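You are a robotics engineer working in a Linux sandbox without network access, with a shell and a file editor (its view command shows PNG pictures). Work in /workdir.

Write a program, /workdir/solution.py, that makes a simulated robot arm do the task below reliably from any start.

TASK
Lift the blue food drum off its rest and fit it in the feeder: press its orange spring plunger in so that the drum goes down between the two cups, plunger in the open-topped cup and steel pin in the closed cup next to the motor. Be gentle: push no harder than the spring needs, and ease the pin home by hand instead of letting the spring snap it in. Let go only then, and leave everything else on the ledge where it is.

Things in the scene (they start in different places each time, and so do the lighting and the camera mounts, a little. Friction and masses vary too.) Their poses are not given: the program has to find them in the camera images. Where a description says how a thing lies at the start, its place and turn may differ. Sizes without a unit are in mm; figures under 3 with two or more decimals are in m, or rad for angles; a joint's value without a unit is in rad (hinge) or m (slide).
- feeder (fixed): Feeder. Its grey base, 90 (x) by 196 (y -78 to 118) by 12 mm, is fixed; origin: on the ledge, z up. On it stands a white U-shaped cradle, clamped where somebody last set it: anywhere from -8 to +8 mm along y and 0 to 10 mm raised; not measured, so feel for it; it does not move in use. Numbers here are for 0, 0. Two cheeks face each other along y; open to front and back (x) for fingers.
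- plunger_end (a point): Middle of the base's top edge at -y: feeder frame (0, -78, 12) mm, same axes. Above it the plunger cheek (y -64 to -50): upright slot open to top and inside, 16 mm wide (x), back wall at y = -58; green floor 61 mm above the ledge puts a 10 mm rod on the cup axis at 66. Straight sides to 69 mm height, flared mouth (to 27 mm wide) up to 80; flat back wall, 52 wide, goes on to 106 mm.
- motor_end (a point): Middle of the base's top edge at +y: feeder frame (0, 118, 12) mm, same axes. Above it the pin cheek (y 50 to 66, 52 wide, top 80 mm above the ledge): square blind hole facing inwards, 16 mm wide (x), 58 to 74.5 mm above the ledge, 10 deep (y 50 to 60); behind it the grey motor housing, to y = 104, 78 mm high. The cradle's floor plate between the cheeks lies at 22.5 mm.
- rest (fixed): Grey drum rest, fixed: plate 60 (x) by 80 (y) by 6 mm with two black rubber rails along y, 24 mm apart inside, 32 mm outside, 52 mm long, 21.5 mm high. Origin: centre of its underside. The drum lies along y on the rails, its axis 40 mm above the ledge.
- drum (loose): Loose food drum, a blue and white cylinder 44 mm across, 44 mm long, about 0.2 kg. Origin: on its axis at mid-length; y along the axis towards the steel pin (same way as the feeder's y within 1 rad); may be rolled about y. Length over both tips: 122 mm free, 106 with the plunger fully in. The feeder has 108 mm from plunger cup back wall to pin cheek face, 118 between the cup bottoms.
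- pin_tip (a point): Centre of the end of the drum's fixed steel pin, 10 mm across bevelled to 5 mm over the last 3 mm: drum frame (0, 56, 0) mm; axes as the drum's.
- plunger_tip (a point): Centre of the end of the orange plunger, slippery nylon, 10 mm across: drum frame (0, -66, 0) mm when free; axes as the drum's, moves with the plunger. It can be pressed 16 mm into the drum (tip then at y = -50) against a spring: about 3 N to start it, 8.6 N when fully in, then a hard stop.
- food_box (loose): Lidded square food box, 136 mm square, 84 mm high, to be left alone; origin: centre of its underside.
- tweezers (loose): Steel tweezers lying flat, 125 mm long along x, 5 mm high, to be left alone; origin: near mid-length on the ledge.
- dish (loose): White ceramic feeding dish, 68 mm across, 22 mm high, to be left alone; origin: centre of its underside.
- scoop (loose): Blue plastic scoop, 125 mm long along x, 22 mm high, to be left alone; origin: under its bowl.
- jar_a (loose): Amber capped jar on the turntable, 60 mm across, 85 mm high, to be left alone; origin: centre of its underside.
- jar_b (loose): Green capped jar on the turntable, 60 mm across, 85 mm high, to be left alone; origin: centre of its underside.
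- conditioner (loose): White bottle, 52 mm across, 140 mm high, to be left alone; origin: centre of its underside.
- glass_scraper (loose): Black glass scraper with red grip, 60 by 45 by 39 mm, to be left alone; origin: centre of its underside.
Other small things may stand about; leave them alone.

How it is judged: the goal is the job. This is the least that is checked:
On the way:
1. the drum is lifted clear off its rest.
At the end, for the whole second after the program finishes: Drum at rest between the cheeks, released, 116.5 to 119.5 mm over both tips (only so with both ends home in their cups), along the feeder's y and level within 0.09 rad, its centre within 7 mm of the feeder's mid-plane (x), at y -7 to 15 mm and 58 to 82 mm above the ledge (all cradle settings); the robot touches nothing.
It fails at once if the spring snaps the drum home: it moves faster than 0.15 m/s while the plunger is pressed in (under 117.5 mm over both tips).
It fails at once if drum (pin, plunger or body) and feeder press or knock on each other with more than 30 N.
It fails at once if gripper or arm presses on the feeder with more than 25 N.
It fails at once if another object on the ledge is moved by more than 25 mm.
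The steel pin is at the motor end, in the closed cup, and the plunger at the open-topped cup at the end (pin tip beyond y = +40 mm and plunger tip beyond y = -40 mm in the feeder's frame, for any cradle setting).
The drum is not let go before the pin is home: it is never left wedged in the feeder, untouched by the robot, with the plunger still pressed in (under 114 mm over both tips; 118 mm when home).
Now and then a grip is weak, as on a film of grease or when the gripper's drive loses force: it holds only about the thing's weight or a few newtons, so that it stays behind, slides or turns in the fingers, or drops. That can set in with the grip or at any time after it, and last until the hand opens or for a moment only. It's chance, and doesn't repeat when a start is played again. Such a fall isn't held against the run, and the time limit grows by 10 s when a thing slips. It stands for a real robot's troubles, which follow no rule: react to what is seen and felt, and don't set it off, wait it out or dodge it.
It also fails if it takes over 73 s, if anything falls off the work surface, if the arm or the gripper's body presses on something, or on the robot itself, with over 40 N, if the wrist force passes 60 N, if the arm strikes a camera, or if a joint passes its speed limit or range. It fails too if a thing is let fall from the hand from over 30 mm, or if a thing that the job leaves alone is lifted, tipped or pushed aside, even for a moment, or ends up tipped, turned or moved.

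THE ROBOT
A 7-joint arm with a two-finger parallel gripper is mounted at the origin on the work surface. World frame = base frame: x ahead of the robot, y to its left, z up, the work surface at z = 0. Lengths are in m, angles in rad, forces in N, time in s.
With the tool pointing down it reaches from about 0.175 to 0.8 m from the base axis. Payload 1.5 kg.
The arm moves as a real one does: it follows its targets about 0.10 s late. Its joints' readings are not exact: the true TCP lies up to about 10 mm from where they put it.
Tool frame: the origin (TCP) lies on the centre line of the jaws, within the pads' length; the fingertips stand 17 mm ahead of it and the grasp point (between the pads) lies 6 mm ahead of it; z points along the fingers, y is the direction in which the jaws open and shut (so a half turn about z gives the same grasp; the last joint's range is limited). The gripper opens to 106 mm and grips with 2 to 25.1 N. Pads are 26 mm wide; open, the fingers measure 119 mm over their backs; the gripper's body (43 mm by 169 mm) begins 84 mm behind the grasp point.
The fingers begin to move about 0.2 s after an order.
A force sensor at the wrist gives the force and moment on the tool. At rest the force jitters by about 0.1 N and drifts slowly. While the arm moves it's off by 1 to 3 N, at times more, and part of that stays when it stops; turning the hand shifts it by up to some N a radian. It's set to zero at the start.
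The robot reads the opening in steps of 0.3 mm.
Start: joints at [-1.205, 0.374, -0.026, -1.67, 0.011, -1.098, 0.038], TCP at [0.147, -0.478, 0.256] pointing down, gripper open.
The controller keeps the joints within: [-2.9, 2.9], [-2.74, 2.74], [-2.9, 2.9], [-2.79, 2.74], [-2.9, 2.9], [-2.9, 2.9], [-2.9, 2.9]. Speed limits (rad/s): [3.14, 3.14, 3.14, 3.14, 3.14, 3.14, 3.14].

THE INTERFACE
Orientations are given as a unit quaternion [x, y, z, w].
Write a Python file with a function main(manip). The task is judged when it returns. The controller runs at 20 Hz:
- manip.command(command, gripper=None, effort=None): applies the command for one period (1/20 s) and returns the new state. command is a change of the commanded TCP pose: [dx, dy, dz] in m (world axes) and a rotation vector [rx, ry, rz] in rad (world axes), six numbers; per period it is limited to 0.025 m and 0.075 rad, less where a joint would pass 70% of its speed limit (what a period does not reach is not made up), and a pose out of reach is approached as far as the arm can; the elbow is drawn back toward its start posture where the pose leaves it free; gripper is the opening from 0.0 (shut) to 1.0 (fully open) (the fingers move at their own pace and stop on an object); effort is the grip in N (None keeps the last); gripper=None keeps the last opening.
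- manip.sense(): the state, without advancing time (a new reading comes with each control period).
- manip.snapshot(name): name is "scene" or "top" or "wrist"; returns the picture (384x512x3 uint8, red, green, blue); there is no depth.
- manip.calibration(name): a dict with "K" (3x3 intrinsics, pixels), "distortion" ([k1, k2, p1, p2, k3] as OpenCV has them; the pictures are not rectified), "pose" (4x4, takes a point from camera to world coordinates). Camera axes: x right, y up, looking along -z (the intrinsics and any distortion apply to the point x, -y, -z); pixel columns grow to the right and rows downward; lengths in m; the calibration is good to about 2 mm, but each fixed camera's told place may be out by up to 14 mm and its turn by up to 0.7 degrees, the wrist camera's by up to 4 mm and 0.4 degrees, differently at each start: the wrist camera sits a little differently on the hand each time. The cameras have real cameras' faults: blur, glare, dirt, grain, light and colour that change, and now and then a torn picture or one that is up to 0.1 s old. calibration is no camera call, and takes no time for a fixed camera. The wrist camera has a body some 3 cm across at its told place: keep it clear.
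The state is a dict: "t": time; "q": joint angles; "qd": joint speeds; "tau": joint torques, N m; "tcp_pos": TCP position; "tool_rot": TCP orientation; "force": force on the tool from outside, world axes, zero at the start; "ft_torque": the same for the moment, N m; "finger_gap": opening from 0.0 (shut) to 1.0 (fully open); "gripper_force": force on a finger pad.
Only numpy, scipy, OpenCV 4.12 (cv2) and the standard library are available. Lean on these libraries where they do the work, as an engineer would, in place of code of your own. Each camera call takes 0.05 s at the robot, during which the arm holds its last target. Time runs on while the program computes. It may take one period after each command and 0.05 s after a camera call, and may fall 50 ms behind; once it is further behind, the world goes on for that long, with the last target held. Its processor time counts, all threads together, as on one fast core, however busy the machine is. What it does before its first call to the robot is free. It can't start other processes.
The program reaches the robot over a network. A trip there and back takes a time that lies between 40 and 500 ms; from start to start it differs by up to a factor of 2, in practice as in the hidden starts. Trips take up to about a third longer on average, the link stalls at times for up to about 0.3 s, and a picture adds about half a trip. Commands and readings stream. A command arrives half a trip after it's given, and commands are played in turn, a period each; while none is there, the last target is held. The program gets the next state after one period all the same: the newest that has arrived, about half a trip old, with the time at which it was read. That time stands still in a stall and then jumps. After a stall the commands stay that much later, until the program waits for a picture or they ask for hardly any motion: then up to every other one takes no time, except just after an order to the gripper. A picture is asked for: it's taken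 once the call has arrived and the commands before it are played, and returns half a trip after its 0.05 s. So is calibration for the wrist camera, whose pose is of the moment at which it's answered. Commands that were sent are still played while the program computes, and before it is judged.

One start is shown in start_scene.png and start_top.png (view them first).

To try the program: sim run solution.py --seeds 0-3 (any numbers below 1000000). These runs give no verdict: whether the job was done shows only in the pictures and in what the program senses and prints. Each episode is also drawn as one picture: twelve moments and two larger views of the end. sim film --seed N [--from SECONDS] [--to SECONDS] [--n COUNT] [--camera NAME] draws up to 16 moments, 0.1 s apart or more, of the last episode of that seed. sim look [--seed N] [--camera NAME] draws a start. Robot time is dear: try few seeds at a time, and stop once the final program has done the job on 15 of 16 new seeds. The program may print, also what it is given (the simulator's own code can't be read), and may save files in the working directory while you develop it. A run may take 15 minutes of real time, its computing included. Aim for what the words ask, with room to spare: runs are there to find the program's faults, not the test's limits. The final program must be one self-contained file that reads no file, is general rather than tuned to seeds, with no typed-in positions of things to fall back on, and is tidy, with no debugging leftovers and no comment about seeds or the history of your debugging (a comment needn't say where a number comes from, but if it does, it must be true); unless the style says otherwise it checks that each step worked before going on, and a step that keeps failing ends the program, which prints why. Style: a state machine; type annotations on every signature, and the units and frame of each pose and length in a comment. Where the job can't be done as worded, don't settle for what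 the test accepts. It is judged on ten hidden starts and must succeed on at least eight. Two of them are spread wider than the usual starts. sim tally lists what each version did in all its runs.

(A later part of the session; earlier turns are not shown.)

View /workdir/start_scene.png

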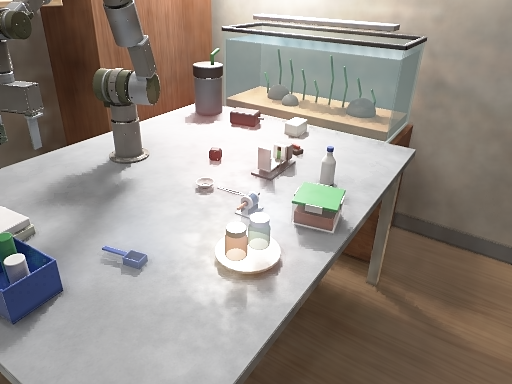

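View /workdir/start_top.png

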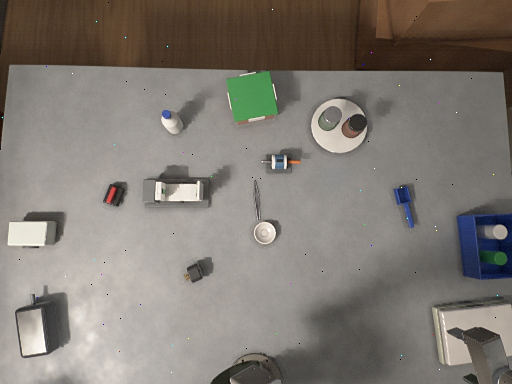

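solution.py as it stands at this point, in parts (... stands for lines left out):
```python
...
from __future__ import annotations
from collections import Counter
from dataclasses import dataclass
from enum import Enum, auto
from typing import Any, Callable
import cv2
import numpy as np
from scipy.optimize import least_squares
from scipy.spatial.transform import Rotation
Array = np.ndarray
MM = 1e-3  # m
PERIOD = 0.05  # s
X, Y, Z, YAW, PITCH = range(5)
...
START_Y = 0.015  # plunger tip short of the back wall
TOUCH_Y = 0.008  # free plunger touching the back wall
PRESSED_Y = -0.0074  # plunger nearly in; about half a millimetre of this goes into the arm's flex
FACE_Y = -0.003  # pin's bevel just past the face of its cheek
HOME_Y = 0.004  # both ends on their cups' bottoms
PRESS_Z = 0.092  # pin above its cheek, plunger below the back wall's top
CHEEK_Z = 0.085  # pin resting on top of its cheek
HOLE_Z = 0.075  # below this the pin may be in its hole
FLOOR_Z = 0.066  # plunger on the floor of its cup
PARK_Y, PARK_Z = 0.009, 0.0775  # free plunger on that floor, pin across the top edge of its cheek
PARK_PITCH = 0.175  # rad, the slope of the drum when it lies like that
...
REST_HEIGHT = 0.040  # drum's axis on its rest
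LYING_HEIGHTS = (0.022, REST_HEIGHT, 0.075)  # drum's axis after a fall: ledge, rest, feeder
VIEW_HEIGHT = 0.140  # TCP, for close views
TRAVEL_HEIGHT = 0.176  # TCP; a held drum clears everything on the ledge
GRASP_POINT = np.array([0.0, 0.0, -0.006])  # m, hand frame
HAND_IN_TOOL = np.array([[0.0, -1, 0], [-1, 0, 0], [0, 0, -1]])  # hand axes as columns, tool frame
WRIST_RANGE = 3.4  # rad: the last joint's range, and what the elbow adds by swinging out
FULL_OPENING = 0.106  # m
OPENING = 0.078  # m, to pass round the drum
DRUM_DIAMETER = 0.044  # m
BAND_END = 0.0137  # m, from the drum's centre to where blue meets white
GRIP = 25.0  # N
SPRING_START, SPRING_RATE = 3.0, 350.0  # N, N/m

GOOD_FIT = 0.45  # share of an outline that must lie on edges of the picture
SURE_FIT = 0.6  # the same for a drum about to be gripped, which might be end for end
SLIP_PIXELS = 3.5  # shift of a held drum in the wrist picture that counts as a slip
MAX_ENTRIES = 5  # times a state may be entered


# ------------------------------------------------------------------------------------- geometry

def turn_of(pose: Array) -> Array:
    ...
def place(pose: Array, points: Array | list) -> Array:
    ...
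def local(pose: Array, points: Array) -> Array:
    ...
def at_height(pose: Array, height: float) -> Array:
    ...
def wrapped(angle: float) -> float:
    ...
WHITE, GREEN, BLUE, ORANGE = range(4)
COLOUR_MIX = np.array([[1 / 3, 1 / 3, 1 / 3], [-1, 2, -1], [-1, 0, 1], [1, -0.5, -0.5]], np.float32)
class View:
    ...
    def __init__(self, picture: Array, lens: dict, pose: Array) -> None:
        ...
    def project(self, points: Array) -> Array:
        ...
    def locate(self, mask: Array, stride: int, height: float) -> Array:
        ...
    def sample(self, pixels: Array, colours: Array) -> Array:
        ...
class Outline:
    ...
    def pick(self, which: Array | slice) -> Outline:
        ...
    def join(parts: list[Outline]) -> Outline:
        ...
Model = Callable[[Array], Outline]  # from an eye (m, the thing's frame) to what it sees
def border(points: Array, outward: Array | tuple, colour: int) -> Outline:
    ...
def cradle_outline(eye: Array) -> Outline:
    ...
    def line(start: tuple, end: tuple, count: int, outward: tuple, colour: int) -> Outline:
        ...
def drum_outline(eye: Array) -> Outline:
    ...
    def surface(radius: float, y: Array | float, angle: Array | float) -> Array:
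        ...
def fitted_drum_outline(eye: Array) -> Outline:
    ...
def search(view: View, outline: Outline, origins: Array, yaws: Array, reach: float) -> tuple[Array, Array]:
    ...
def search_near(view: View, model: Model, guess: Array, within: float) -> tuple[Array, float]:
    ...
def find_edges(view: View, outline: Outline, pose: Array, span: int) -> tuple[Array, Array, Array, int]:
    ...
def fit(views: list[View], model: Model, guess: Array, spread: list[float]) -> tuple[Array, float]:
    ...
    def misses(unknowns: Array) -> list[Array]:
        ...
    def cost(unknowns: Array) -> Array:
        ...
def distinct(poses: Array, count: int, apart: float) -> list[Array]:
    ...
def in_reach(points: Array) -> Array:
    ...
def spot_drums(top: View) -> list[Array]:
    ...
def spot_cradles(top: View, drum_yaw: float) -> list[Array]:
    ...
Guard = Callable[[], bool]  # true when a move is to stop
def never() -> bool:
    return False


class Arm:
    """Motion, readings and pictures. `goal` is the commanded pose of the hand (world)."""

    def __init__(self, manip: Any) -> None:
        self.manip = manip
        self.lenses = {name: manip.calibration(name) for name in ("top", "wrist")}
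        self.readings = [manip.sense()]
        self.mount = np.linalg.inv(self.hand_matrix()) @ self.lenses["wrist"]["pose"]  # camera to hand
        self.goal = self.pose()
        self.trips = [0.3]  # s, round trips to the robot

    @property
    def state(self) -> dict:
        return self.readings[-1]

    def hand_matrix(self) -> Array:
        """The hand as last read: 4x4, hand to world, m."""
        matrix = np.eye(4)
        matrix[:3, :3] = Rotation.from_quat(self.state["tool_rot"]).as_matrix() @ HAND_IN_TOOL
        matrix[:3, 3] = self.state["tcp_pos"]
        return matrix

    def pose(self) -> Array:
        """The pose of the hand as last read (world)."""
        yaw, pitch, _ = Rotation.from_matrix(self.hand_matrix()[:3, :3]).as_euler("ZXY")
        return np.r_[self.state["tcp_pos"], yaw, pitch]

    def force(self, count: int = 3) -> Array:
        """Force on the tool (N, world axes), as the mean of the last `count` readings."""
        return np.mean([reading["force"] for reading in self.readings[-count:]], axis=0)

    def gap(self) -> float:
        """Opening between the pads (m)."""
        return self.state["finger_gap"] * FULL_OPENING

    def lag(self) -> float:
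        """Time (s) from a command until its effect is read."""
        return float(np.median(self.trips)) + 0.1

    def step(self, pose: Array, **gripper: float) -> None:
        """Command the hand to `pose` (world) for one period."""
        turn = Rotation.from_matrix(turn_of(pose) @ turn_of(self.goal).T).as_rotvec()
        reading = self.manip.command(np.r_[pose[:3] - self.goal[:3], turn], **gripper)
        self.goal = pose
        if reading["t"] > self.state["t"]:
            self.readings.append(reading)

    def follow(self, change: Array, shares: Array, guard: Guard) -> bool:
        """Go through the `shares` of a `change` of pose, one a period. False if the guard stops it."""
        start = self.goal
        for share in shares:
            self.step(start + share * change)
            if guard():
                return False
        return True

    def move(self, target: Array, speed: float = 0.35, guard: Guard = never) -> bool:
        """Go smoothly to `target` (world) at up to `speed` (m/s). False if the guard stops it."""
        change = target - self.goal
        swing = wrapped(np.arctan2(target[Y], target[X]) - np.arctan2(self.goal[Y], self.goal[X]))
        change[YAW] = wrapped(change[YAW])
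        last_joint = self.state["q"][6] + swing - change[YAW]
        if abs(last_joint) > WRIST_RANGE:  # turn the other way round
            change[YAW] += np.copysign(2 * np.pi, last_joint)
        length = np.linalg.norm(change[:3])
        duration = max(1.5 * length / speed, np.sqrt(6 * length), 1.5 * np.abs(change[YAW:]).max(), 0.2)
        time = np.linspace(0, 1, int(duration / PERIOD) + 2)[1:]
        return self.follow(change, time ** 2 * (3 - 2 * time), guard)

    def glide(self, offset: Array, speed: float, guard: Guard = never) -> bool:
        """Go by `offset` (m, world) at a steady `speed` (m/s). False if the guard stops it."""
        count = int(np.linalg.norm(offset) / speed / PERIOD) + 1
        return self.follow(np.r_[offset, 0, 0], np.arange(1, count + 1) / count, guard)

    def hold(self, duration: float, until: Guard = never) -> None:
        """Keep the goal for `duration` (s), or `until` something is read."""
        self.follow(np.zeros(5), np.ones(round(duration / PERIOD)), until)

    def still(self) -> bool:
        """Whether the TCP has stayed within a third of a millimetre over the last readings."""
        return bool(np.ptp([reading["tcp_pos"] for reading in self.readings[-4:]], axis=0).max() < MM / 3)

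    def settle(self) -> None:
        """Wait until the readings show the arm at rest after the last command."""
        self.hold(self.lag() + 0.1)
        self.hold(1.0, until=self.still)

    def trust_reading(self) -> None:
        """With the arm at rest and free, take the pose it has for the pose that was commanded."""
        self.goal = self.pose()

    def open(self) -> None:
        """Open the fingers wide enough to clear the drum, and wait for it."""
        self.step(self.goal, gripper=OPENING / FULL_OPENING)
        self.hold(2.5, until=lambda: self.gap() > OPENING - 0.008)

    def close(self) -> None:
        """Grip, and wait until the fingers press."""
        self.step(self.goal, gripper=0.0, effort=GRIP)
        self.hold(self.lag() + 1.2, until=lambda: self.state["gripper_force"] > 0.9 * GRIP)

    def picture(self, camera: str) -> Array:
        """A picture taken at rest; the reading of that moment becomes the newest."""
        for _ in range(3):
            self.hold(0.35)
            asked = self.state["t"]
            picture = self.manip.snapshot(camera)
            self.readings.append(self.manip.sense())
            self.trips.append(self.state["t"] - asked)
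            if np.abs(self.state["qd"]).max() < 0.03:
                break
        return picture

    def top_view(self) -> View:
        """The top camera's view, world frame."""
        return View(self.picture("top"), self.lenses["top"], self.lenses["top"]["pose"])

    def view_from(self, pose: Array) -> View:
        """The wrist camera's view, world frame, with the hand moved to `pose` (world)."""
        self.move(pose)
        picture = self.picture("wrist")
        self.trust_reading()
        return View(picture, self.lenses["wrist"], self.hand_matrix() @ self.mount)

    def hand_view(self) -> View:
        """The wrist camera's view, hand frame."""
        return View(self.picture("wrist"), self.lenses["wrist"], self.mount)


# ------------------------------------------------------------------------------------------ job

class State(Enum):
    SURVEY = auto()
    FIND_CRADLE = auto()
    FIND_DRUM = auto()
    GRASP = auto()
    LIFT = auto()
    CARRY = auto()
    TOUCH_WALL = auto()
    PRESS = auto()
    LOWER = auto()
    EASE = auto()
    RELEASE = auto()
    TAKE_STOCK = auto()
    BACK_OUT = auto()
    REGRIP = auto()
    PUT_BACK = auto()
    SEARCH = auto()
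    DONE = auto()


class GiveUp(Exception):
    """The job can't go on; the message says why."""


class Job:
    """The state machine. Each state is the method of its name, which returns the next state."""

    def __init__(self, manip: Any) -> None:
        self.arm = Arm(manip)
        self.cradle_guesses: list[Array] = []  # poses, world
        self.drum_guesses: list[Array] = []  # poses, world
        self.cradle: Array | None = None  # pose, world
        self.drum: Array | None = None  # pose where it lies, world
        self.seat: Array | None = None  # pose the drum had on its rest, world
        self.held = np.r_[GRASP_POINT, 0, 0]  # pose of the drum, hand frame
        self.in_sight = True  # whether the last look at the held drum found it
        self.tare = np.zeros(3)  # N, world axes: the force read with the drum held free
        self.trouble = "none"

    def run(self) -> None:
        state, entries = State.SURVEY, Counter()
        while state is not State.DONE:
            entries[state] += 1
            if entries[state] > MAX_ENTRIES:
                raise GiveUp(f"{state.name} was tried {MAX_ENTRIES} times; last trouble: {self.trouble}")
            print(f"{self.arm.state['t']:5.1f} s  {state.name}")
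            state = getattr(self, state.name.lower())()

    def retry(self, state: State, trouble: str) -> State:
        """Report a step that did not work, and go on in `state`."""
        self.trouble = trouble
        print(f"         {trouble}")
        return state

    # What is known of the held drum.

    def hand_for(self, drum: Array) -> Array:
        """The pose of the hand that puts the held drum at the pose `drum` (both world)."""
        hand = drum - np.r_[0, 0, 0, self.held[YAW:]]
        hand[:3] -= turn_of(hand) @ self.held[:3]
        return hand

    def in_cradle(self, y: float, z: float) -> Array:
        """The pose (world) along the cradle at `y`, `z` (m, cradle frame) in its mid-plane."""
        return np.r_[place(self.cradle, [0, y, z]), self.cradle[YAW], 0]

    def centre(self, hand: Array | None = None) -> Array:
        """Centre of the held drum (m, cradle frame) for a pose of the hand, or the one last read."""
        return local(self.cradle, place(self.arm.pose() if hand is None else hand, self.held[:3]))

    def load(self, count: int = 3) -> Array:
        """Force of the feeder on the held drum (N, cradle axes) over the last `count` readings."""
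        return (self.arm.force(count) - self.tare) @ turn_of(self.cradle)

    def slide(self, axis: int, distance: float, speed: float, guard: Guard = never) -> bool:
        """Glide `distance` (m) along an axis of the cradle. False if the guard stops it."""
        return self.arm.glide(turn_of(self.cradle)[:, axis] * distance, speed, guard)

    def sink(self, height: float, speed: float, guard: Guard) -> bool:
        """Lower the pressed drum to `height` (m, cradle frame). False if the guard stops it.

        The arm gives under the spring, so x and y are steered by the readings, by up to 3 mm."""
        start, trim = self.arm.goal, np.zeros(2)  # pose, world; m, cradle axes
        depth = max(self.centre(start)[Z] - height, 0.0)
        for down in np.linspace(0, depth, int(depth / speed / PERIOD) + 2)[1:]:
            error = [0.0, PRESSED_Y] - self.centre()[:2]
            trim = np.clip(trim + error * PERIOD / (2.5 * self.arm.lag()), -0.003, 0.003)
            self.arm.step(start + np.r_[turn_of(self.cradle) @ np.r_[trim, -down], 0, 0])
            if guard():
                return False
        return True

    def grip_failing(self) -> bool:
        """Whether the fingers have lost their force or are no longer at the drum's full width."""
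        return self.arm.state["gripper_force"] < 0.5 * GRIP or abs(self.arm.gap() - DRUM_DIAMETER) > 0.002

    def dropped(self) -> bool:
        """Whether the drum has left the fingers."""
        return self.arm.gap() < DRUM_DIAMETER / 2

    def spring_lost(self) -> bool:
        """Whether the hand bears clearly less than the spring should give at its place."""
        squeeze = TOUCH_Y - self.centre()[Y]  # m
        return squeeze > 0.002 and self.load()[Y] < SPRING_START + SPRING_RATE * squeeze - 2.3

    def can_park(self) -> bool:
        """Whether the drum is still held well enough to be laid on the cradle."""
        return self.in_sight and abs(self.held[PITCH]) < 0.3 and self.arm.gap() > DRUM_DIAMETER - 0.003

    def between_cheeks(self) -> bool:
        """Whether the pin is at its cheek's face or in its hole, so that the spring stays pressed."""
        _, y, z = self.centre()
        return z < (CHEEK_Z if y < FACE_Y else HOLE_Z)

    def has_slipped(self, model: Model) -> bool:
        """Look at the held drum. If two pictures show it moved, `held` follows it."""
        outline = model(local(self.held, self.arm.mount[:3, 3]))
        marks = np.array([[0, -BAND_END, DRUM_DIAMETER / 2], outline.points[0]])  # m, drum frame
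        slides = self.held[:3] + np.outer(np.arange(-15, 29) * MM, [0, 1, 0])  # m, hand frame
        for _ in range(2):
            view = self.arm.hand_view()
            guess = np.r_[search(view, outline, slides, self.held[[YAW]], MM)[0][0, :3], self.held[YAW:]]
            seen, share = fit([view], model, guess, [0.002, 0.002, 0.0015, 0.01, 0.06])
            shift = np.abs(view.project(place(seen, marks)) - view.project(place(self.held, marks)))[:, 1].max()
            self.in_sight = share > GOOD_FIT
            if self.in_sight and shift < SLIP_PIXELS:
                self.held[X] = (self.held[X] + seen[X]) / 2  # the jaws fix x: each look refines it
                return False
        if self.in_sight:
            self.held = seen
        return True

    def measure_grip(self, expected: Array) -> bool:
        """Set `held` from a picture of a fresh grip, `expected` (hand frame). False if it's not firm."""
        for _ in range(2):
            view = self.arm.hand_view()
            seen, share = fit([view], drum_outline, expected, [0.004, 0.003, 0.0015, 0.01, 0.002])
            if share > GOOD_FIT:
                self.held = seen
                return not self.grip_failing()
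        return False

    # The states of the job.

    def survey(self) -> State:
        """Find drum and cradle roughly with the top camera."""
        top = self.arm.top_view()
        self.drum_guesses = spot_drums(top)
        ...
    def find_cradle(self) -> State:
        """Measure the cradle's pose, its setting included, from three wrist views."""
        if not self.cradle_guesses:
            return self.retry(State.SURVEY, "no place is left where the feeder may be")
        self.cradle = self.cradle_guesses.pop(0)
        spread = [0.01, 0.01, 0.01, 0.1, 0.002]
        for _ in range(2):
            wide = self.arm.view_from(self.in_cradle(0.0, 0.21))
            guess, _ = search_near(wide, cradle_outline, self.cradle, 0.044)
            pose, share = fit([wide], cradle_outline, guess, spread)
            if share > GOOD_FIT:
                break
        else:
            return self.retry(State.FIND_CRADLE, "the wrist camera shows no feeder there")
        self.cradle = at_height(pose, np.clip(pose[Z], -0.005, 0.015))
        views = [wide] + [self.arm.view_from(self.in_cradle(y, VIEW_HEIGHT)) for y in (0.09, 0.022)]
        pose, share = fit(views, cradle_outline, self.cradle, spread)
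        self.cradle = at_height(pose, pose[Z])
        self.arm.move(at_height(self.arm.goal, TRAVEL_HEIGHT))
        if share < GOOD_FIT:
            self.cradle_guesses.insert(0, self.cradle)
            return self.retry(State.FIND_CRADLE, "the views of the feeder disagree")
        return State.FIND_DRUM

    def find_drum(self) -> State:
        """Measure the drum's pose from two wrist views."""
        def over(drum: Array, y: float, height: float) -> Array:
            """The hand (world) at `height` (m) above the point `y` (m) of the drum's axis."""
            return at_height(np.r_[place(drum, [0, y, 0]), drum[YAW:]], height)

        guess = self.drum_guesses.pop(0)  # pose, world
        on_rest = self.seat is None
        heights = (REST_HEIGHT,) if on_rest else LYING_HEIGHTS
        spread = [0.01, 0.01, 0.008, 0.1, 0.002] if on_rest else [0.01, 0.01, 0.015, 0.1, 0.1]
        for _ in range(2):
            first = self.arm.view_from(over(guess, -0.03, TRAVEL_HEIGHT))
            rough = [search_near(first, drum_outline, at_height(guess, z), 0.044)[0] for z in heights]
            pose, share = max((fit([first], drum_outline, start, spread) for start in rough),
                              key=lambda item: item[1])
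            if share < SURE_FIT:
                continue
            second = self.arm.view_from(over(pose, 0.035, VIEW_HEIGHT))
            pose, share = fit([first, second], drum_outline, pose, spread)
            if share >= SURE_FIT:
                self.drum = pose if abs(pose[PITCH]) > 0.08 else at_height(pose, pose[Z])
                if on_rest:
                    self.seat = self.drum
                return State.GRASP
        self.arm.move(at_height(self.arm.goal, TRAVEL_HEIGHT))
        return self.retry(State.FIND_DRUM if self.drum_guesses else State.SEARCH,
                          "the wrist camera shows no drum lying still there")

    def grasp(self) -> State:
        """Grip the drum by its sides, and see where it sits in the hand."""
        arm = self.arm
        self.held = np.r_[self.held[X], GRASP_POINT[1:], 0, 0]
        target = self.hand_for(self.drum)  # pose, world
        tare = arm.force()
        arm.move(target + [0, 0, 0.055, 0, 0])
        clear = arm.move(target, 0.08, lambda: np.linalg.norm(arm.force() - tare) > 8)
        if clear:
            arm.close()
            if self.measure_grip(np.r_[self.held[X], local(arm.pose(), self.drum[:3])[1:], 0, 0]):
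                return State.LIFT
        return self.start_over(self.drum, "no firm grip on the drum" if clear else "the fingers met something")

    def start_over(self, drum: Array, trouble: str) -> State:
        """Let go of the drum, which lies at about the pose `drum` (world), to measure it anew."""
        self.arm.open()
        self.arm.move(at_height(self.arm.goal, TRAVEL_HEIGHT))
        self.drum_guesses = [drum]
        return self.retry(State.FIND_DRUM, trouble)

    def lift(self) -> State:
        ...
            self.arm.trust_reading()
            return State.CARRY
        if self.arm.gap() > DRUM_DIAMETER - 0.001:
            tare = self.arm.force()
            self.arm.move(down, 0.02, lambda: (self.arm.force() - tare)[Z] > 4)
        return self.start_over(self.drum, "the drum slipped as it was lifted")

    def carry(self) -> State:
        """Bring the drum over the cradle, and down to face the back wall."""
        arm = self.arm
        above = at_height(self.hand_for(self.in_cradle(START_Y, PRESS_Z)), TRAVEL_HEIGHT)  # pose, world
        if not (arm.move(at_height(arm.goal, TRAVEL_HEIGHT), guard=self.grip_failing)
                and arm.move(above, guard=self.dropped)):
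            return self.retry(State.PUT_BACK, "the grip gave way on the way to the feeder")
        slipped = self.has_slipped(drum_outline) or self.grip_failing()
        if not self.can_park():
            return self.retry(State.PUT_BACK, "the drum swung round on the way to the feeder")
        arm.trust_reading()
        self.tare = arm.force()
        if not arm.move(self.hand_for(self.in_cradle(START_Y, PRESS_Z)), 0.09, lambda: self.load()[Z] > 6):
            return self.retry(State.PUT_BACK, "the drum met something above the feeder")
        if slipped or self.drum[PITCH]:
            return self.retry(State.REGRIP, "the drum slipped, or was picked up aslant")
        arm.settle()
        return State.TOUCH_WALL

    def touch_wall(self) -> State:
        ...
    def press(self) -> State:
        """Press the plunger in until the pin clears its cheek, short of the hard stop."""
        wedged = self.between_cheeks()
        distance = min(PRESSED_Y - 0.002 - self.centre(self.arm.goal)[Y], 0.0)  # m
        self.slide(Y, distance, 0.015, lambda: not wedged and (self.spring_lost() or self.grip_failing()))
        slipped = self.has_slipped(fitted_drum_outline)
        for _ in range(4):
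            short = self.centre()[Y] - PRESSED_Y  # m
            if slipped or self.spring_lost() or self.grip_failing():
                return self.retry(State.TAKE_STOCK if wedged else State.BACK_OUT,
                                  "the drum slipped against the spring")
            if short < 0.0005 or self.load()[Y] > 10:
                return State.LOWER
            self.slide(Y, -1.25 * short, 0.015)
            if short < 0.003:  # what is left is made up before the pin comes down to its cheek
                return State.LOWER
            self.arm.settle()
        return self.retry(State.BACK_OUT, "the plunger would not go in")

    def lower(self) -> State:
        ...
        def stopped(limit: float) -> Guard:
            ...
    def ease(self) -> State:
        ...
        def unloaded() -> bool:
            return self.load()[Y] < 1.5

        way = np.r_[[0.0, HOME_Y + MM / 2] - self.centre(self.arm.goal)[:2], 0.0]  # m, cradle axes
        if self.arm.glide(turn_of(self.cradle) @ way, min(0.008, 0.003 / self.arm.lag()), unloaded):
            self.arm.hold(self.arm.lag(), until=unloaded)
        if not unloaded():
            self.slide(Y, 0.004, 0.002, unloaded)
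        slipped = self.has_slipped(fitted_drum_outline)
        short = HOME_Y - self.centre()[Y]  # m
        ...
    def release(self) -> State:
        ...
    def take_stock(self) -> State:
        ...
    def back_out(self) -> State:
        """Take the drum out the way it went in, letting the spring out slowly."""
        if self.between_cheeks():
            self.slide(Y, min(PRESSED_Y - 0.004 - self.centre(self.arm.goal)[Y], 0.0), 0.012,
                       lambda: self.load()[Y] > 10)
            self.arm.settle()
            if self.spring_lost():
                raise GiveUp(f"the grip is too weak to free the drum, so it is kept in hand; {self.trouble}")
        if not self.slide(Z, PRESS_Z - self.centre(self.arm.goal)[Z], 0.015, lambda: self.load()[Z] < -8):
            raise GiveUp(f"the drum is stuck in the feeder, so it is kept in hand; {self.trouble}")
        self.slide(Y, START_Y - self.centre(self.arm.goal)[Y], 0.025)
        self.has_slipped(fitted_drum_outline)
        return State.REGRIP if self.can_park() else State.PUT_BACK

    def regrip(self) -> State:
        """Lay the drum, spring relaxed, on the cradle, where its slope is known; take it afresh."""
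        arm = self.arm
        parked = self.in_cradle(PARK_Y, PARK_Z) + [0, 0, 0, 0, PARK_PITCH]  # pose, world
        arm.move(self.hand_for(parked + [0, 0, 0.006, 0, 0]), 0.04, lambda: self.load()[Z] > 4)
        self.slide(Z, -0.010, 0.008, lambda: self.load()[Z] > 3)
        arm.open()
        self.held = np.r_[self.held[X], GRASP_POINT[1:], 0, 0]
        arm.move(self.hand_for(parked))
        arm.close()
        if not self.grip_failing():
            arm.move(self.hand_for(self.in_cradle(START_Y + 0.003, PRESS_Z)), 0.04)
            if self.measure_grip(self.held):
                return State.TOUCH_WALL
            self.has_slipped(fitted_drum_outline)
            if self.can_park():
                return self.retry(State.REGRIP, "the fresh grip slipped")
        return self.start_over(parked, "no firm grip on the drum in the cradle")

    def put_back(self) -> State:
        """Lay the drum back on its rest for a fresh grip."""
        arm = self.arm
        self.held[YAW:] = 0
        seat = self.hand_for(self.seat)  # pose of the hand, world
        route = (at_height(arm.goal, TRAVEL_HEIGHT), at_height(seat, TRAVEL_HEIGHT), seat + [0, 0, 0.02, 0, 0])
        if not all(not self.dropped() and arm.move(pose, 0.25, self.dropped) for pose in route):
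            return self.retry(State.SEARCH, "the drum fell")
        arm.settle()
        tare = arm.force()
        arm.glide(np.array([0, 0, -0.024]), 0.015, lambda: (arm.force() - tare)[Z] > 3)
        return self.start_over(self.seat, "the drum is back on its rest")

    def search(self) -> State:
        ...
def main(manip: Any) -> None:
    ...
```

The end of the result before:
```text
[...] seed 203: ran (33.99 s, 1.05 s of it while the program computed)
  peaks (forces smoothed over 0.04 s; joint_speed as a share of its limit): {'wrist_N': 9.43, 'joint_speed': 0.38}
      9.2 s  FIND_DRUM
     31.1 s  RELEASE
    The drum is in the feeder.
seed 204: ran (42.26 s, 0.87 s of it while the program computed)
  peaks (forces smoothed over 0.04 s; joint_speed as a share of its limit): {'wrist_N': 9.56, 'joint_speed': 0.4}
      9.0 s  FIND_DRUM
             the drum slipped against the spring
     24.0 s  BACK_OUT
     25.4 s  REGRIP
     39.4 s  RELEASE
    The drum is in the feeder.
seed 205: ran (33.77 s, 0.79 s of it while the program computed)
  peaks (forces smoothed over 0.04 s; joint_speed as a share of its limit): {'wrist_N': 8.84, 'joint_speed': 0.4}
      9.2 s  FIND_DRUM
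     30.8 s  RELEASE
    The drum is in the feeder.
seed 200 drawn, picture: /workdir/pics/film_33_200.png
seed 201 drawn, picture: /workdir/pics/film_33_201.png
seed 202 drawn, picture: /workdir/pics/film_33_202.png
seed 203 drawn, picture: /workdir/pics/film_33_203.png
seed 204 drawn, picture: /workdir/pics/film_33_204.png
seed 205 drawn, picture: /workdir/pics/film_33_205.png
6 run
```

```bash
cd /workdir; sim film --seed 204 --from 21.0 --to 24.0 --n 16 --camera wrist; grep -oE "def [a-z_]+" solution.py | sort | uniq -d; cat > ends.py <<'E'
import sys,glob,cv2,numpy as np
w=[]
for k in sys.argv[1:]:
    im=cv2.imread(sorted(glob.glob(f'pics/film_*_{k}.png'))[-1])[675:,130:470].copy(); cv2.putText(im,k,(5,25),0,.8,(0,255,255),2); w.append(im)
while len(w)%5: w.append(w[0]*0)
cv2.imwrite('m.png',np.vstack([np.hstack(w[i:i+5]) for i in range(0,len(w),5)]))
E
python3 ends.py 200 201 202 203 204 205; sim tally | tail -2
```

View /workdir/m.png

View /workdir/pics/part_3_204.png

```text
picture: /workdir/pics/part_3_204.png
def __init__
def search
version 15, dev.py: 6 runs, on seeds 100-105; peak wrist force 12 N, highest fall 0 mm, largest shift of a thing to be left alone 0 mm
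version 16, solution.py as it stands: 6 runs, on seeds 200-205; peak wrist force 10 N, highest fall 0 mm, largest shift of a thing to be left alone 0 mm
```

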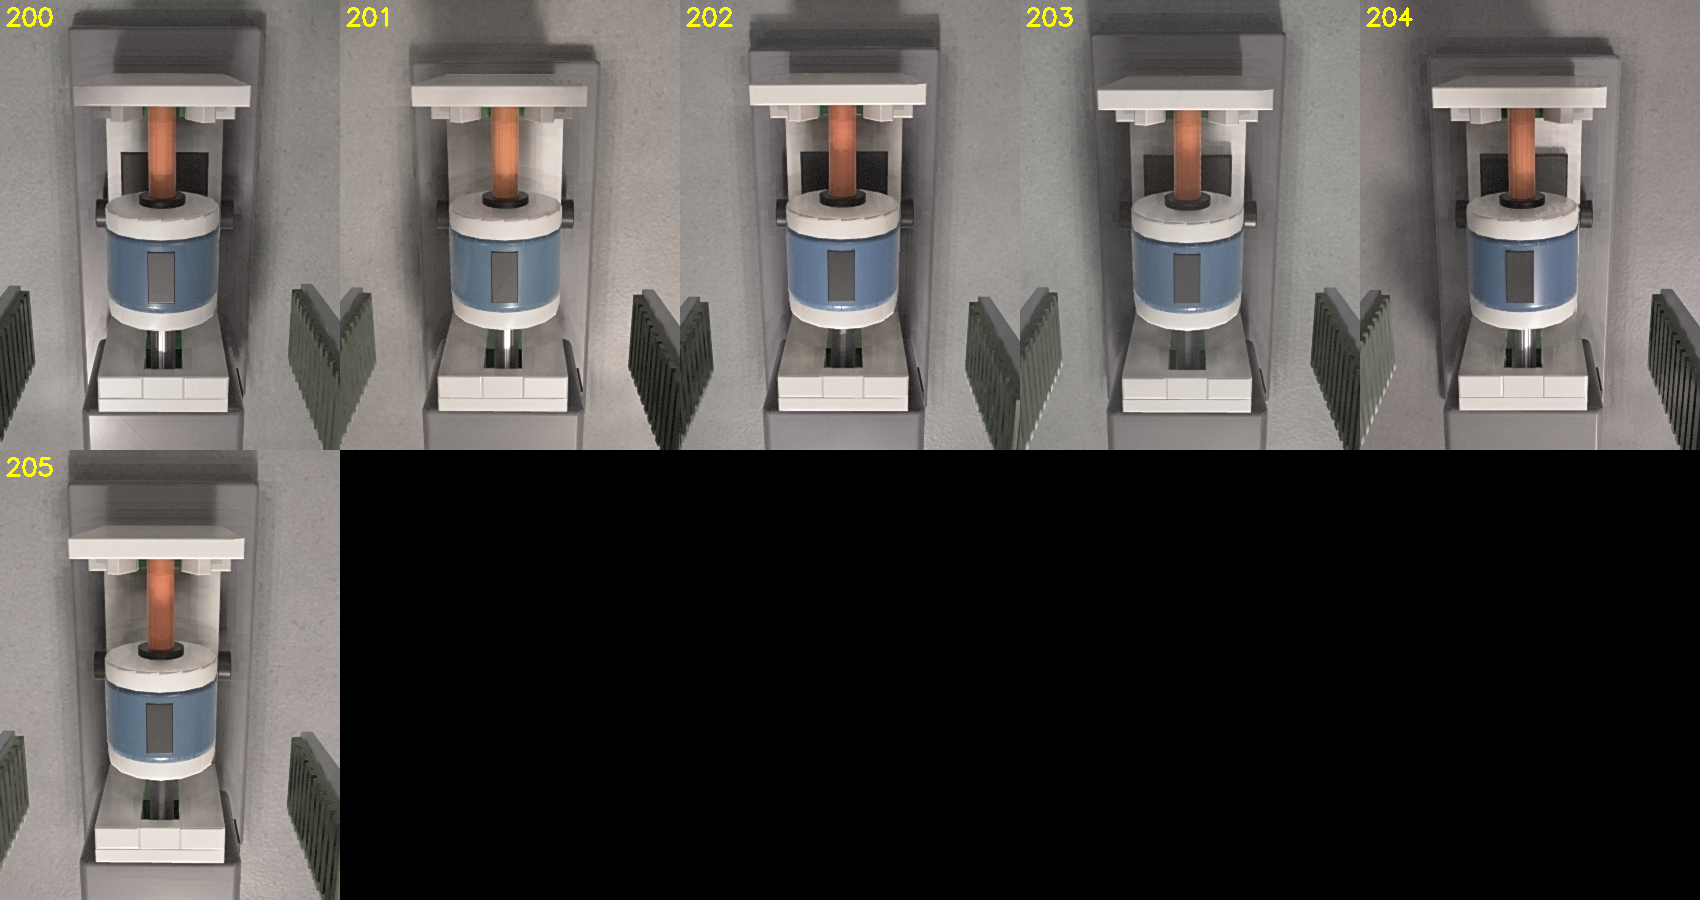

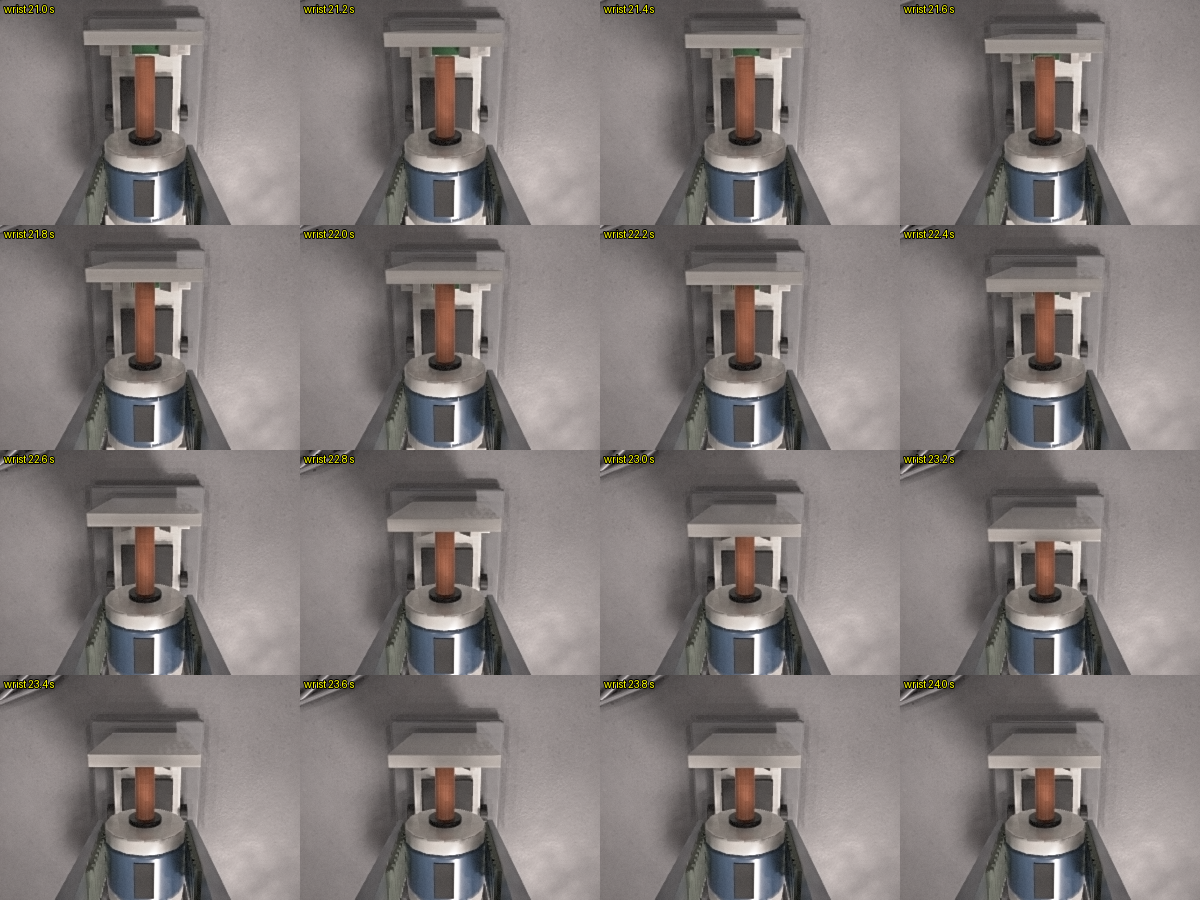

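```bash
cd /workdir; sim run solution.py --seeds 206-210 | grep -vE "^ +[0-9.]+ s  (SURVEY|FIND_|GRASP|LIFT|CARRY|LOWER|EASE|TOUCH)|printed|drawn"; sim tally | tail -1
```

```text
seed 206: ran (34.82 s, 0.94 s of it while the program computed)
  peaks (forces smoothed over 0.04 s; joint_speed as a share of its limit): {'wrist_N': 9.17, 'joint_speed': 0.38}
     22.5 s  PRESS
     31.9 s  RELEASE
    The drum is in the feeder.
seed 207: ran (54.46 s, 1.99 s of it while the program computed)
  peaks (forces smoothed over 0.04 s; joint_speed as a share of its limit): {'wrist_N': 6.83, 'joint_speed': 0.32}
             the drum slipped as it was lifted
             the drum slipped, or was picked up aslant
     29.3 s  REGRIP
             no firm grip on the drum in the cradle
             no firm grip on the drum
             no firm grip on the drum
             no firm grip on the drum
    Stopped: FIND_DRUM was tried 5 times; last trouble: no firm grip on the drum.
seed 208: ran (33.66 s, 0.96 s of it while the program computed)
  peaks (forces smoothed over 0.04 s; joint_speed as a share of its limit): {'wrist_N': 8.84, 'joint_speed': 0.34}
     22.2 s  PRESS
     30.8 s  RELEASE
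    The drum is in the feeder.
seed 209: ran (32.33 s, 0.68 s of it while the program computed)
  peaks (forces smoothed over 0.04 s; joint_speed as a share of its limit): {'wrist_N': 9.24, 'joint_speed': 0.44}
     21.1 s  PRESS
     29.4 s  RELEASE
    The drum is in the feeder.
seed 210: ran (31.72 s, 0.86 s of it while the program computed)
  peaks (forces smoothed over 0.04 s; joint_speed as a share of its limit): {'wrist_N': 9.72, 'joint_speed': 0.29}
     20.4 s  PRESS
     28.8 s  RELEASE
    The drum is in the feeder.
5 run
version 16, solution.py as it stands: 11 runs, on seeds 200-210; peak wrist force 10 N, highest fall 9 mm, largest shift of a thing to be left alone 0 mm
```

```bash
cd /workdir; sim film --seed 207 --from 14 --to 44 --n 16 --camera wrist; cp $(ls -t pics/part_*_207.png | head -1) m.png; sim film --seed 207 --from 28 --to 34 --n 16 --camera wrist; cp $(ls -t pics/part_*_207.png | head -1) m2.png
```

View /workdir/m.png

View /workdir/m2.png

```text
picture: /workdir/pics/part_4_207.png
picture: /workdir/pics/part_5_207.png
```

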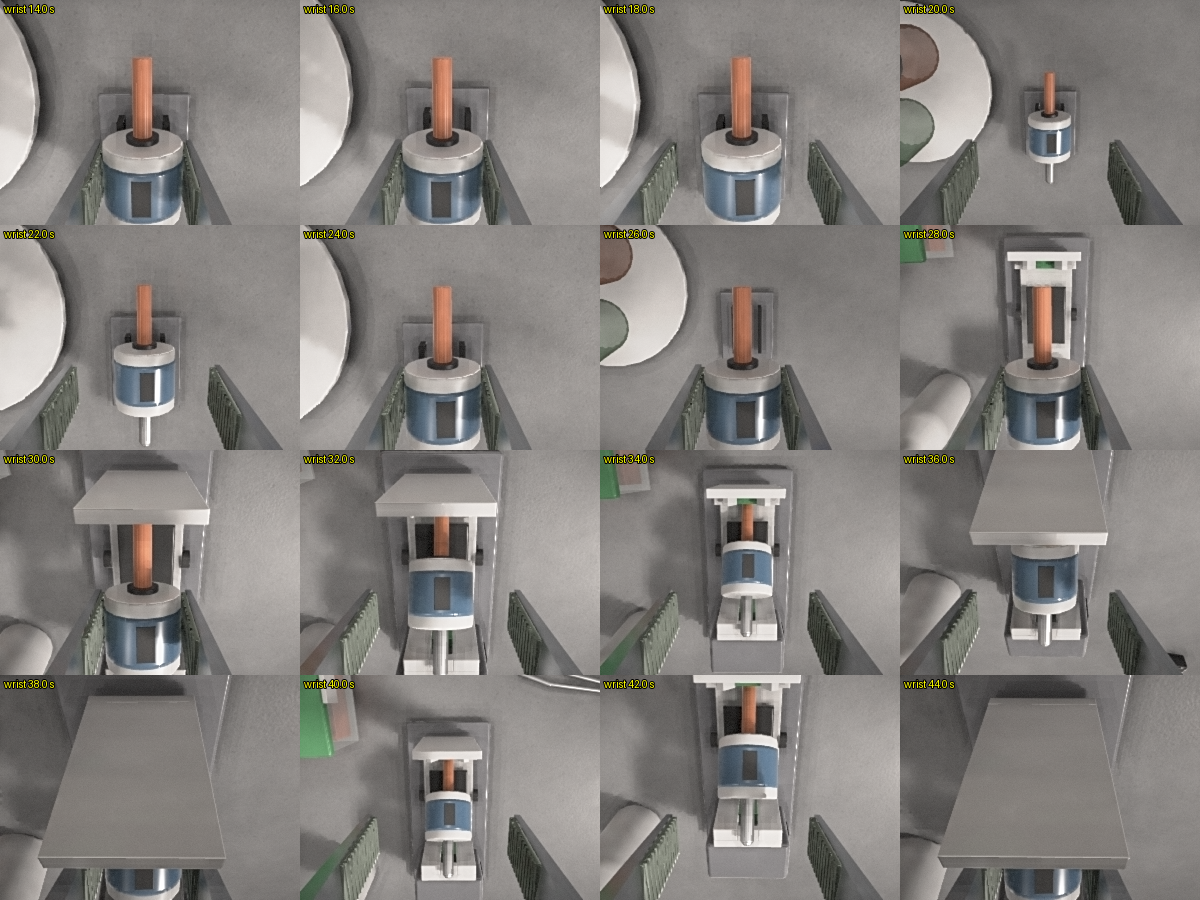

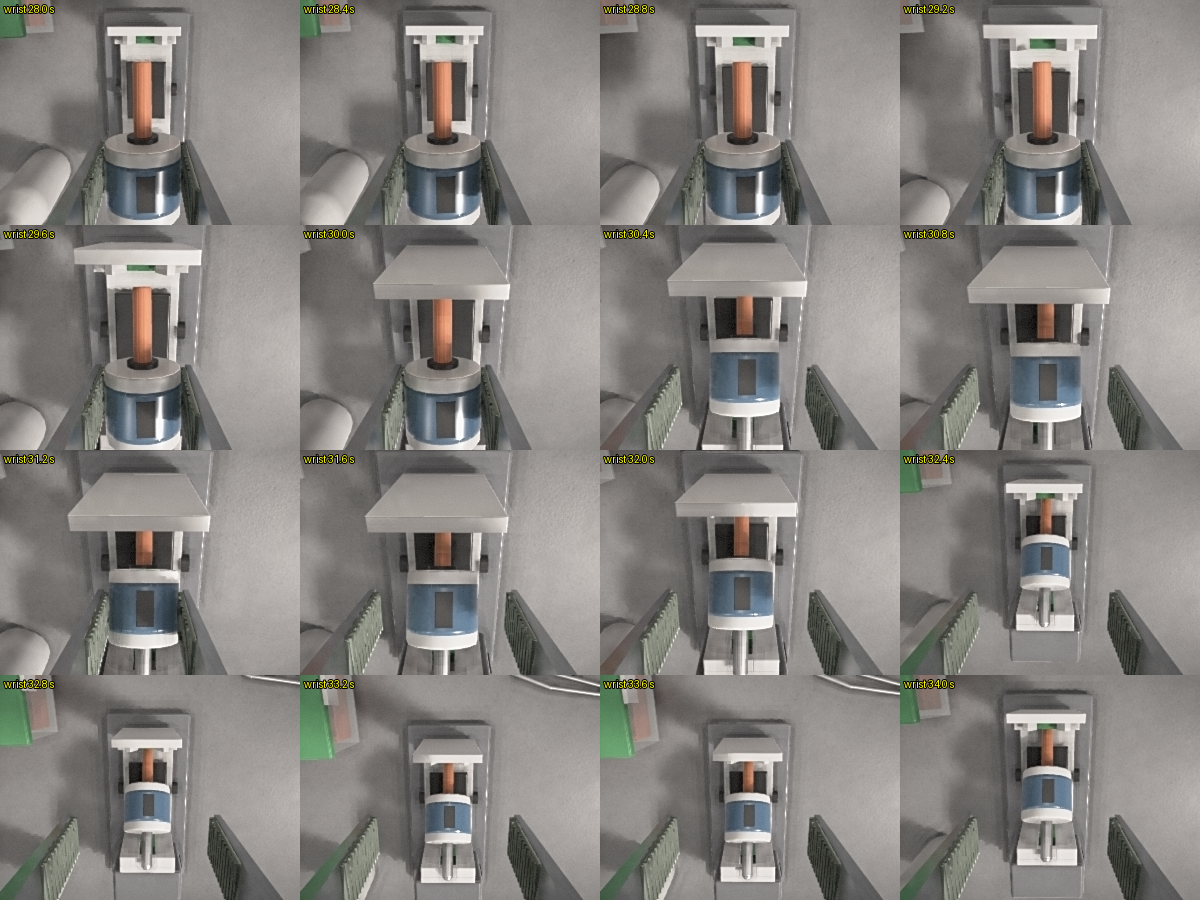

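```bash
cd /workdir; python3 - <<'E'
s=open('solution.py').read()
def rep(a,b):
    global s
    assert s.count(a)==1,a
    s=s.replace(a,b)
def cut(a,b,new):
    global s
    i=s.index(a); j=s.index(b,i); s=s[:i]+new+s[j:]
cut("    def has_slipped(","    # The states of the job.",'''    def see_held(self, view: View, model: Model) -> tuple[Array, bool]:
        """The drum's pose (hand frame), though it slid or turned, and whether it was found."""
        slides = self.held[:3] + np.outer(np.arange(-15, 29) * MM, [0, 1, 0])  # m, hand frame
        poses, _ = search(view, model(local(self.held, view.eye)), slides, self.held[[YAW]], MM)
        seen = np.r_[poses[0, :3], self.held[YAW:]]
        for _ in range(2):
            seen, share = fit([view], model, seen, [0.002, 0.002, 0.0015, 0.01, 0.06])
        return seen, share > GOOD_FIT

    def has_slipped(self, model: Model) -> bool:
        """Look at the held drum. If two pictures show it moved, `held` follows it."""
        plunger = model(local(self.held, self.arm.mount[:3, 3])).points[0]
        marks = np.array([plunger, [0, -BAND_END, DRUM_DIAMETER / 2]])  # m, drum frame
        for _ in range(2):
            view = self.arm.hand_view()
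            seen, found = self.see_held(view, model)
            shift = view.project(place(seen, marks)) - view.project(place(self.held, marks))  # pixels
            if found and np.abs(shift[:, 1]).max() < SLIP_PIXELS:
                self.held[X] = (self.held[X] + seen[X]) / 2  # the jaws fix x: each look refines it
                return False
        if found:
            self.held = seen
        return True

    def measure_loose_grip(self) -> bool:
        """Set `held` from a picture, tilt included. False if the drum is held too badly to use."""
        for _ in range(2):
            seen, found = self.see_held(self.arm.hand_view(), drum_outline)
            if found:
                self.held = seen
                return abs(seen[PITCH]) < 0.35 and self.arm.gap() > DRUM_DIAMETER - 0.003
        return False

    def measure_fresh_grip(self, expected: Array) -> bool:
        """Set `held` from a picture of a square grip, `expected` (hand frame). False if not firm."""
        for _ in range(2):
            view = self.arm.hand_view()
            seen, share = fit([view], drum_outline, expected, [0.004, 0.003, 0.0015, 0.01, 0.002])
            if share > GOOD_FIT:
                self.held = seen
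                return not self.grip_failing()
        return False

''')
cut("    def can_park(","    def between_cheeks","")
rep("        self.in_sight = True  # whether the last look at the held drum found it\n","")
rep("over(pose, 0.035, VIEW_HEIGHT)","over(pose, 0.02, VIEW_HEIGHT)")
cut("            if share >= SURE_FIT:\n","        self.arm.move(at_height(self.arm.goal, TRAVEL_HEIGHT))\n        return self.retry(State.FIND_DRUM if",'''            if share < SURE_FIT:
                continue
            level, level_share = fit([first, second], drum_outline, at_height(pose, pose[Z]), LEVEL_SPREAD)
            aslant = abs(pose[PITCH]) > 0.15 or level_share < share - 0.1
            self.drum = pose if aslant else at_height(level, level[Z])
            if on_rest:
                self.seat = self.drum
            return State.GRASP
''')
rep("""        heights = (REST_HEIGHT,) if on_rest else LYING_HEIGHTS
        spread = [0.01, 0.01, 0.008, 0.1, 0.002] if on_rest else [0.01, 0.01, 0.015, 0.1, 0.1]
""","""        heights, spread = ((REST_HEIGHT,), LEVEL_SPREAD) if on_rest else (LYING_HEIGHTS, FALLEN_SPREAD)
""")
rep("        spread = [0.01, 0.01, 0.01, 0.1, 0.002]\n","")
rep("cradle_outline, guess, spread)","cradle_outline, guess, LEVEL_SPREAD)")
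rep("self.cradle, spread)","self.cradle, LEVEL_SPREAD)")
rep("SLIP_PIXELS = 3.5","LEVEL_SPREAD = [0.01, 0.01, 0.01, 0.1, 0.002]  # m, rad: doubt in a rough pose of a level thing\nFALLEN_SPREAD = [0.01, 0.01, 0.015, 0.1, 0.1]  # m, rad: the same for a drum that may lie aslant\nSLIP_PIXELS = 3.5")
cut("        clear = arm.move(target, 0.08","    def start_over",'''        if not arm.move(target, 0.08, lambda: np.linalg.norm(arm.force() - tare) > 8):
            return self.start_over(self.drum, "the fingers met something")
        arm.close()
        if self.drum[PITCH] and not self.grip_failing():
            return State.LIFT_ASLANT
        if self.measure_fresh_grip(np.r_[self.held[X], local(arm.pose(), self.drum[:3])[1:], 0, 0]):
            return State.LIFT
        return self.start_over(self.drum, "no firm grip on the drum")

''')
rep('''    def carry(self)''','''    def lift_aslant(self) -> State:
        """Raise a drum that leant on something straight up, to where it can be seen in the hand."""
        up = self.arm.goal.copy()  # pose, world
        up[Z] = TRAVEL_HEIGHT
        self.arm.move(up, 0.12)
        if self.measure_loose_grip():
            return State.CARRY
        return self.retry(State.PUT_BACK, "the leaning drum did not come up well")

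    def carry(self)''')
rep("    CARRY = auto()\n","    LIFT_ASLANT = auto()\n    CARRY = auto()\n")
rep("        if not self.can_park():\n","        if slipped and not self.measure_loose_grip():\n")
rep("""        self.has_slipped(fitted_drum_outline)
        return State.REGRIP if self.can_park() else State.PUT_BACK
""","""        return State.REGRIP
""")
rep('''        parked = self.in_cradle(PARK_Y, PARK_Z) + [0, 0, 0, 0, PARK_PITCH]  # pose, world
        arm.move(self.hand_for(parked + [0, 0, 0.006, 0, 0]), 0.04, lambda: self.load()[Z] > 4)
''','''        if not self.measure_loose_grip():
            return self.retry(State.PUT_BACK, "the drum is held too badly to be laid on the cradle")
        self.tare = arm.force()
        parked = self.in_cradle(PARK_Y, PARK_Z) + [0, 0, 0, 0, PARK_PITCH]  # pose, world
        arm.move(self.hand_for(self.in_cradle(PARK_Y + MM, PRESS_Z)), 0.04)  # plunger over its cup
        arm.move(self.hand_for(parked + [0, 0, 0.006, 0, 0]), 0.02, lambda: self.load()[Z] > 4)
''')
cut("        if not self.grip_failing():\n            arm.move(self.hand_for(self.in_cradle(START_Y + 0.003","    def put_back",'''        if self.grip_failing():
            return self.start_over(parked, "no firm grip on the drum in the cradle")
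        arm.move(self.hand_for(self.in_cradle(START_Y + 0.003, PRESS_Z)), 0.04)
        if self.measure_fresh_grip(self.held):
            return State.TOUCH_WALL
        return self.retry(State.REGRIP, "the fresh grip slipped")

''')
open('solution.py','w').write(s)
E
cat > tilt.sh <<'E'
#!/bin/bash
# usage: tilt.sh seed pitch [park_y]: first grip is taken with a wrong tilt
cat solution.py rec.py > dev.py
cat >> dev.py <<P
_g=Job.grasp; _n=[0]
def _gr(self):
    _n[0]+=1; print('   drum',self.drum*1e3)
    if _n[0]==1: self.drum=self.drum+[0,0,0,0,$2]
    return _g(self)
Job.grasp=_gr
_sh=Job.see_held
def _s2(self,v,m):
    r=_sh(self,v,m); print('   seen',r[0]*1e3,r[1]); return r
Job.see_held=_s2
_o=Arm.open
_r=Job.regrip; _k=[0]; _PY=PARK_Y
def _rg(self):
    global PARK_Y
    _k[0]+=1; PARK_Y=${3:-_PY} if _k[0]==1 else _PY
    def op(): print('   open at',self.centre()*1e3,self.load()); _o(self.arm)
    self.arm.open=op; r=_r(self); del self.arm.open; print('   held',self.held*1e3); return r
Job.regrip=_rg
P
sim run dev.py --seeds $1 | grep -v drawn
E
chmod +x tilt.sh; python3 -m pyflakes solution.py; ./tilt.sh 207 -0.18; ./tilt.sh 19 0.18 0.020
```

```text
seed 207: ran (40.53 s, 2.48 s of it while the program computed)
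  peaks (forces smoothed over 0.04 s; joint_speed as a share of its limit): {'wrist_N': 9.28, 'joint_speed': 0.32}
  printed:
      0.0 s  SURVEY
      2.3 s  FIND_CRADLE
      9.2 s  FIND_DRUM
     12.7 s  GRASP
       drum [ 615.95 -208.47   37.64 -130.49    0.  ]
     14.8 s  LIFT_ASLANT
       seen [  2.13   0.31  -3.76   6.06 206.7 ] True
     17.0 s  CARRY
       seen [  2.81  -6.48  -1.12 -11.73 310.14] True
       seen [  2.78   0.68  -4.73  -3.04 201.32] True
             the drum slipped, or was picked up aslant
     21.4 s  REGRIP
       seen [  2.61   0.04  -4.44  -6.37 177.5 ] True
       open at [ 0.62  8.93 75.69] [-0.31 -0.07  2.95]
       held [ 2.21  0.02 -9.22  2.91 -0.1 ]
     26.6 s  TOUCH_WALL
     28.1 s  PRESS
       seen [ 1.85 -0.67 -8.41  8.72 -6.46] True
     29.8 s  LOWER
     33.7 s  EASE
       seen [  2.74  -0.75  -8.88 -10.8  -27.11] True
     37.5 s  RELEASE
    The drum is in the feeder.
    saved 21140
1 run
seed 19: stopped at 83.00 s: out of time (83.0 s, 2.58 s of it while the program computed)
  peaks (forces smoothed over 0.04 s; joint_speed as a share of its limit): {'wrist_N': 15.8, 'joint_speed': 0.42}
  printed:
      0.0 s  SURVEY
      1.5 s  FIND_CRADLE
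      6.9 s  FIND_DRUM
     10.1 s  GRASP
       drum [555.13 127.43  38.5  148.87   0.  ]
     12.2 s  LIFT_ASLANT
       seen [   2.11    1.47   -7.11   -0.33 -171.17] True
     14.4 s  CARRY
       seen [   2.37    2.24   -7.63   -4.69 -155.91] True
             the drum slipped, or was picked up aslant
     18.2 s  REGRIP
       seen [   2.45    1.67   -7.42   -7.15 -179.02] True
       open at [-0.31 19.57 77.14] [-0.23 -0.1   3.74]
             the fresh grip slipped
       held [ 2.45  0.   -6.    0.    0.  ]
     23.8 s  REGRIP
       seen [ 2.2  -2.61 -8.04 -6.5  89.35] False
       seen [  2.99  -2.62  -8.45 -19.28  -9.87] False
             the drum is held too badly to be laid on the cradle
       held [ 2.45  0.   -6.    0.    0.  ]
     24.7 s  PUT_BACK
             the drum is back on its rest
     30.6 s  FIND_DRUM
     32.9 s  GRASP
       drum [554.81 129.01  38.42 160.25   0.  ]
     35.6 s  LIFT
       seen [ 2.3   1.75 -7.86 -7.27 -6.67] True
     36.5 s  CARRY
       seen [ 2.29  2.16 -7.45 -6.47 29.62] True
     41.2 s  TOUCH_WALL
     42.9 s  PRESS
       seen [  2.17   4.02  -7.78  -4.56 -40.78] True
       seen [  2.45   4.87  -8.51 -10.74 -26.29] True
             the drum slipped against the spring
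     44.9 s  BACK_OUT
     45.9 s  REGRIP
       seen [  2.6    6.24  -9.8  -12.62  -0.82] True
       open at [ 0.42  8.99 75.4 ] [0.05 4.47 1.98]
       open at [ 0.11  8.88 77.91] [-0.05 -0.18  1.83]
             no firm grip on the drum in the cradle
       held [ 2.6  0.  -6.   0.   0. ]
     51.1 s  FIND_DRUM
     53.5 s  GRASP
       drum [ 426.64 -218.87   68.24 -299.19  562.03]
     56.1 s  LIFT_ASLANT
       seen [ 2.47  2.47 -5.63 -3.96 89.44] True
     57.9 s  CARRY
       seen [ 2.54  3.01 -9.82 -7.25 17.27] True
             the drum slipped, or was picked up aslant
     60.7 s  REGRIP
       seen [  2.44   3.02 -10.08  -4.09   7.91] True
       open at [ 0.79  9.21 76.1 ] [-0.4   4.51  1.26]
       open at [ 0.16  9.86 77.39] [-0.12 -0.1   1.63]
             no firm grip on the drum in the cradle
       held [ 2.44  0.   -6.    0.    0.  ]
     66.3 s  FIND_DRUM
     68.6 s  GRASP
       drum [ 426.08 -218.51   68.43 -358.4   563.53]
     71.2 s  LIFT_ASLANT
       seen [  2.61   2.4  -10.77  -6.81  -3.13] True
     73.1 s  CARRY
       seen [  2.57   2.58 -10.09  -6.09  12.95] True
             the drum slipped, or was picked up aslant
     76.0 s  REGRIP
       seen [  2.31   2.45 -10.    -0.75   2.99] True
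       open at [ 1.24  9.15 75.43] [-0.02  4.23  2.37]
       open at [ 0.35  9.72 77.47] [0.3  0.06 1.83]
             no firm grip on the drum in the cradle
       held [ 2.31  0.   -6.    0.    0.  ]
     81.3 s  FIND_DRUM
    Traceback (most recent call last):
      File "/workdir/dev.py", line 923, in main
        try: _main(r)
             ~~~~~^^^
      File "/workdir/dev.py", line 904, in main
        Job(manip).run()
        ~~~~~~~~~~~~~~^^
      File "/workdir/dev.py", line 505, in run
        state = getattr(self, state.name.lower())()
      File "/workdir/dev.py", line 663, in find_drum
        second = self.arm.view_from(over(pose, 0.02, VIEW_HEIGHT))
      File "/workdir/dev.py", line 447, in view_from
        self.move(pose)
        ~~~~~~~~~^^^^^^
      File "/workdir/dev.py", line 395, in move
        return self.follow(change, time ** 2 * (3 - 2 * time), guard)
               ~~~~~~~~~~~^^^^^^^^^^^^^^^^^^^^^^^^^^^^^^^^^^^^^^^^^^^
      File "/workdir/dev.py", line 379, in follow
        self.step(start + share * change)
        ~~~~~~~~~^^^^^^^^^^^^^^^^^^^^^^^^
      File "/workdir/dev.py", line 370, in step
        reading = self.manip.command(np.r_[pose[:3] - self.goal[:3], turn], **gripper)
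      File "/workdir/dev.py", line 913, in command
        r=s.m.command(c,gripper=gripper,effort=effort); s.cmd=s.cmd+c; s.log.append((s.cmd,r,gripper)); return r
    Over: ended
    
    saved 58946
1 run
```

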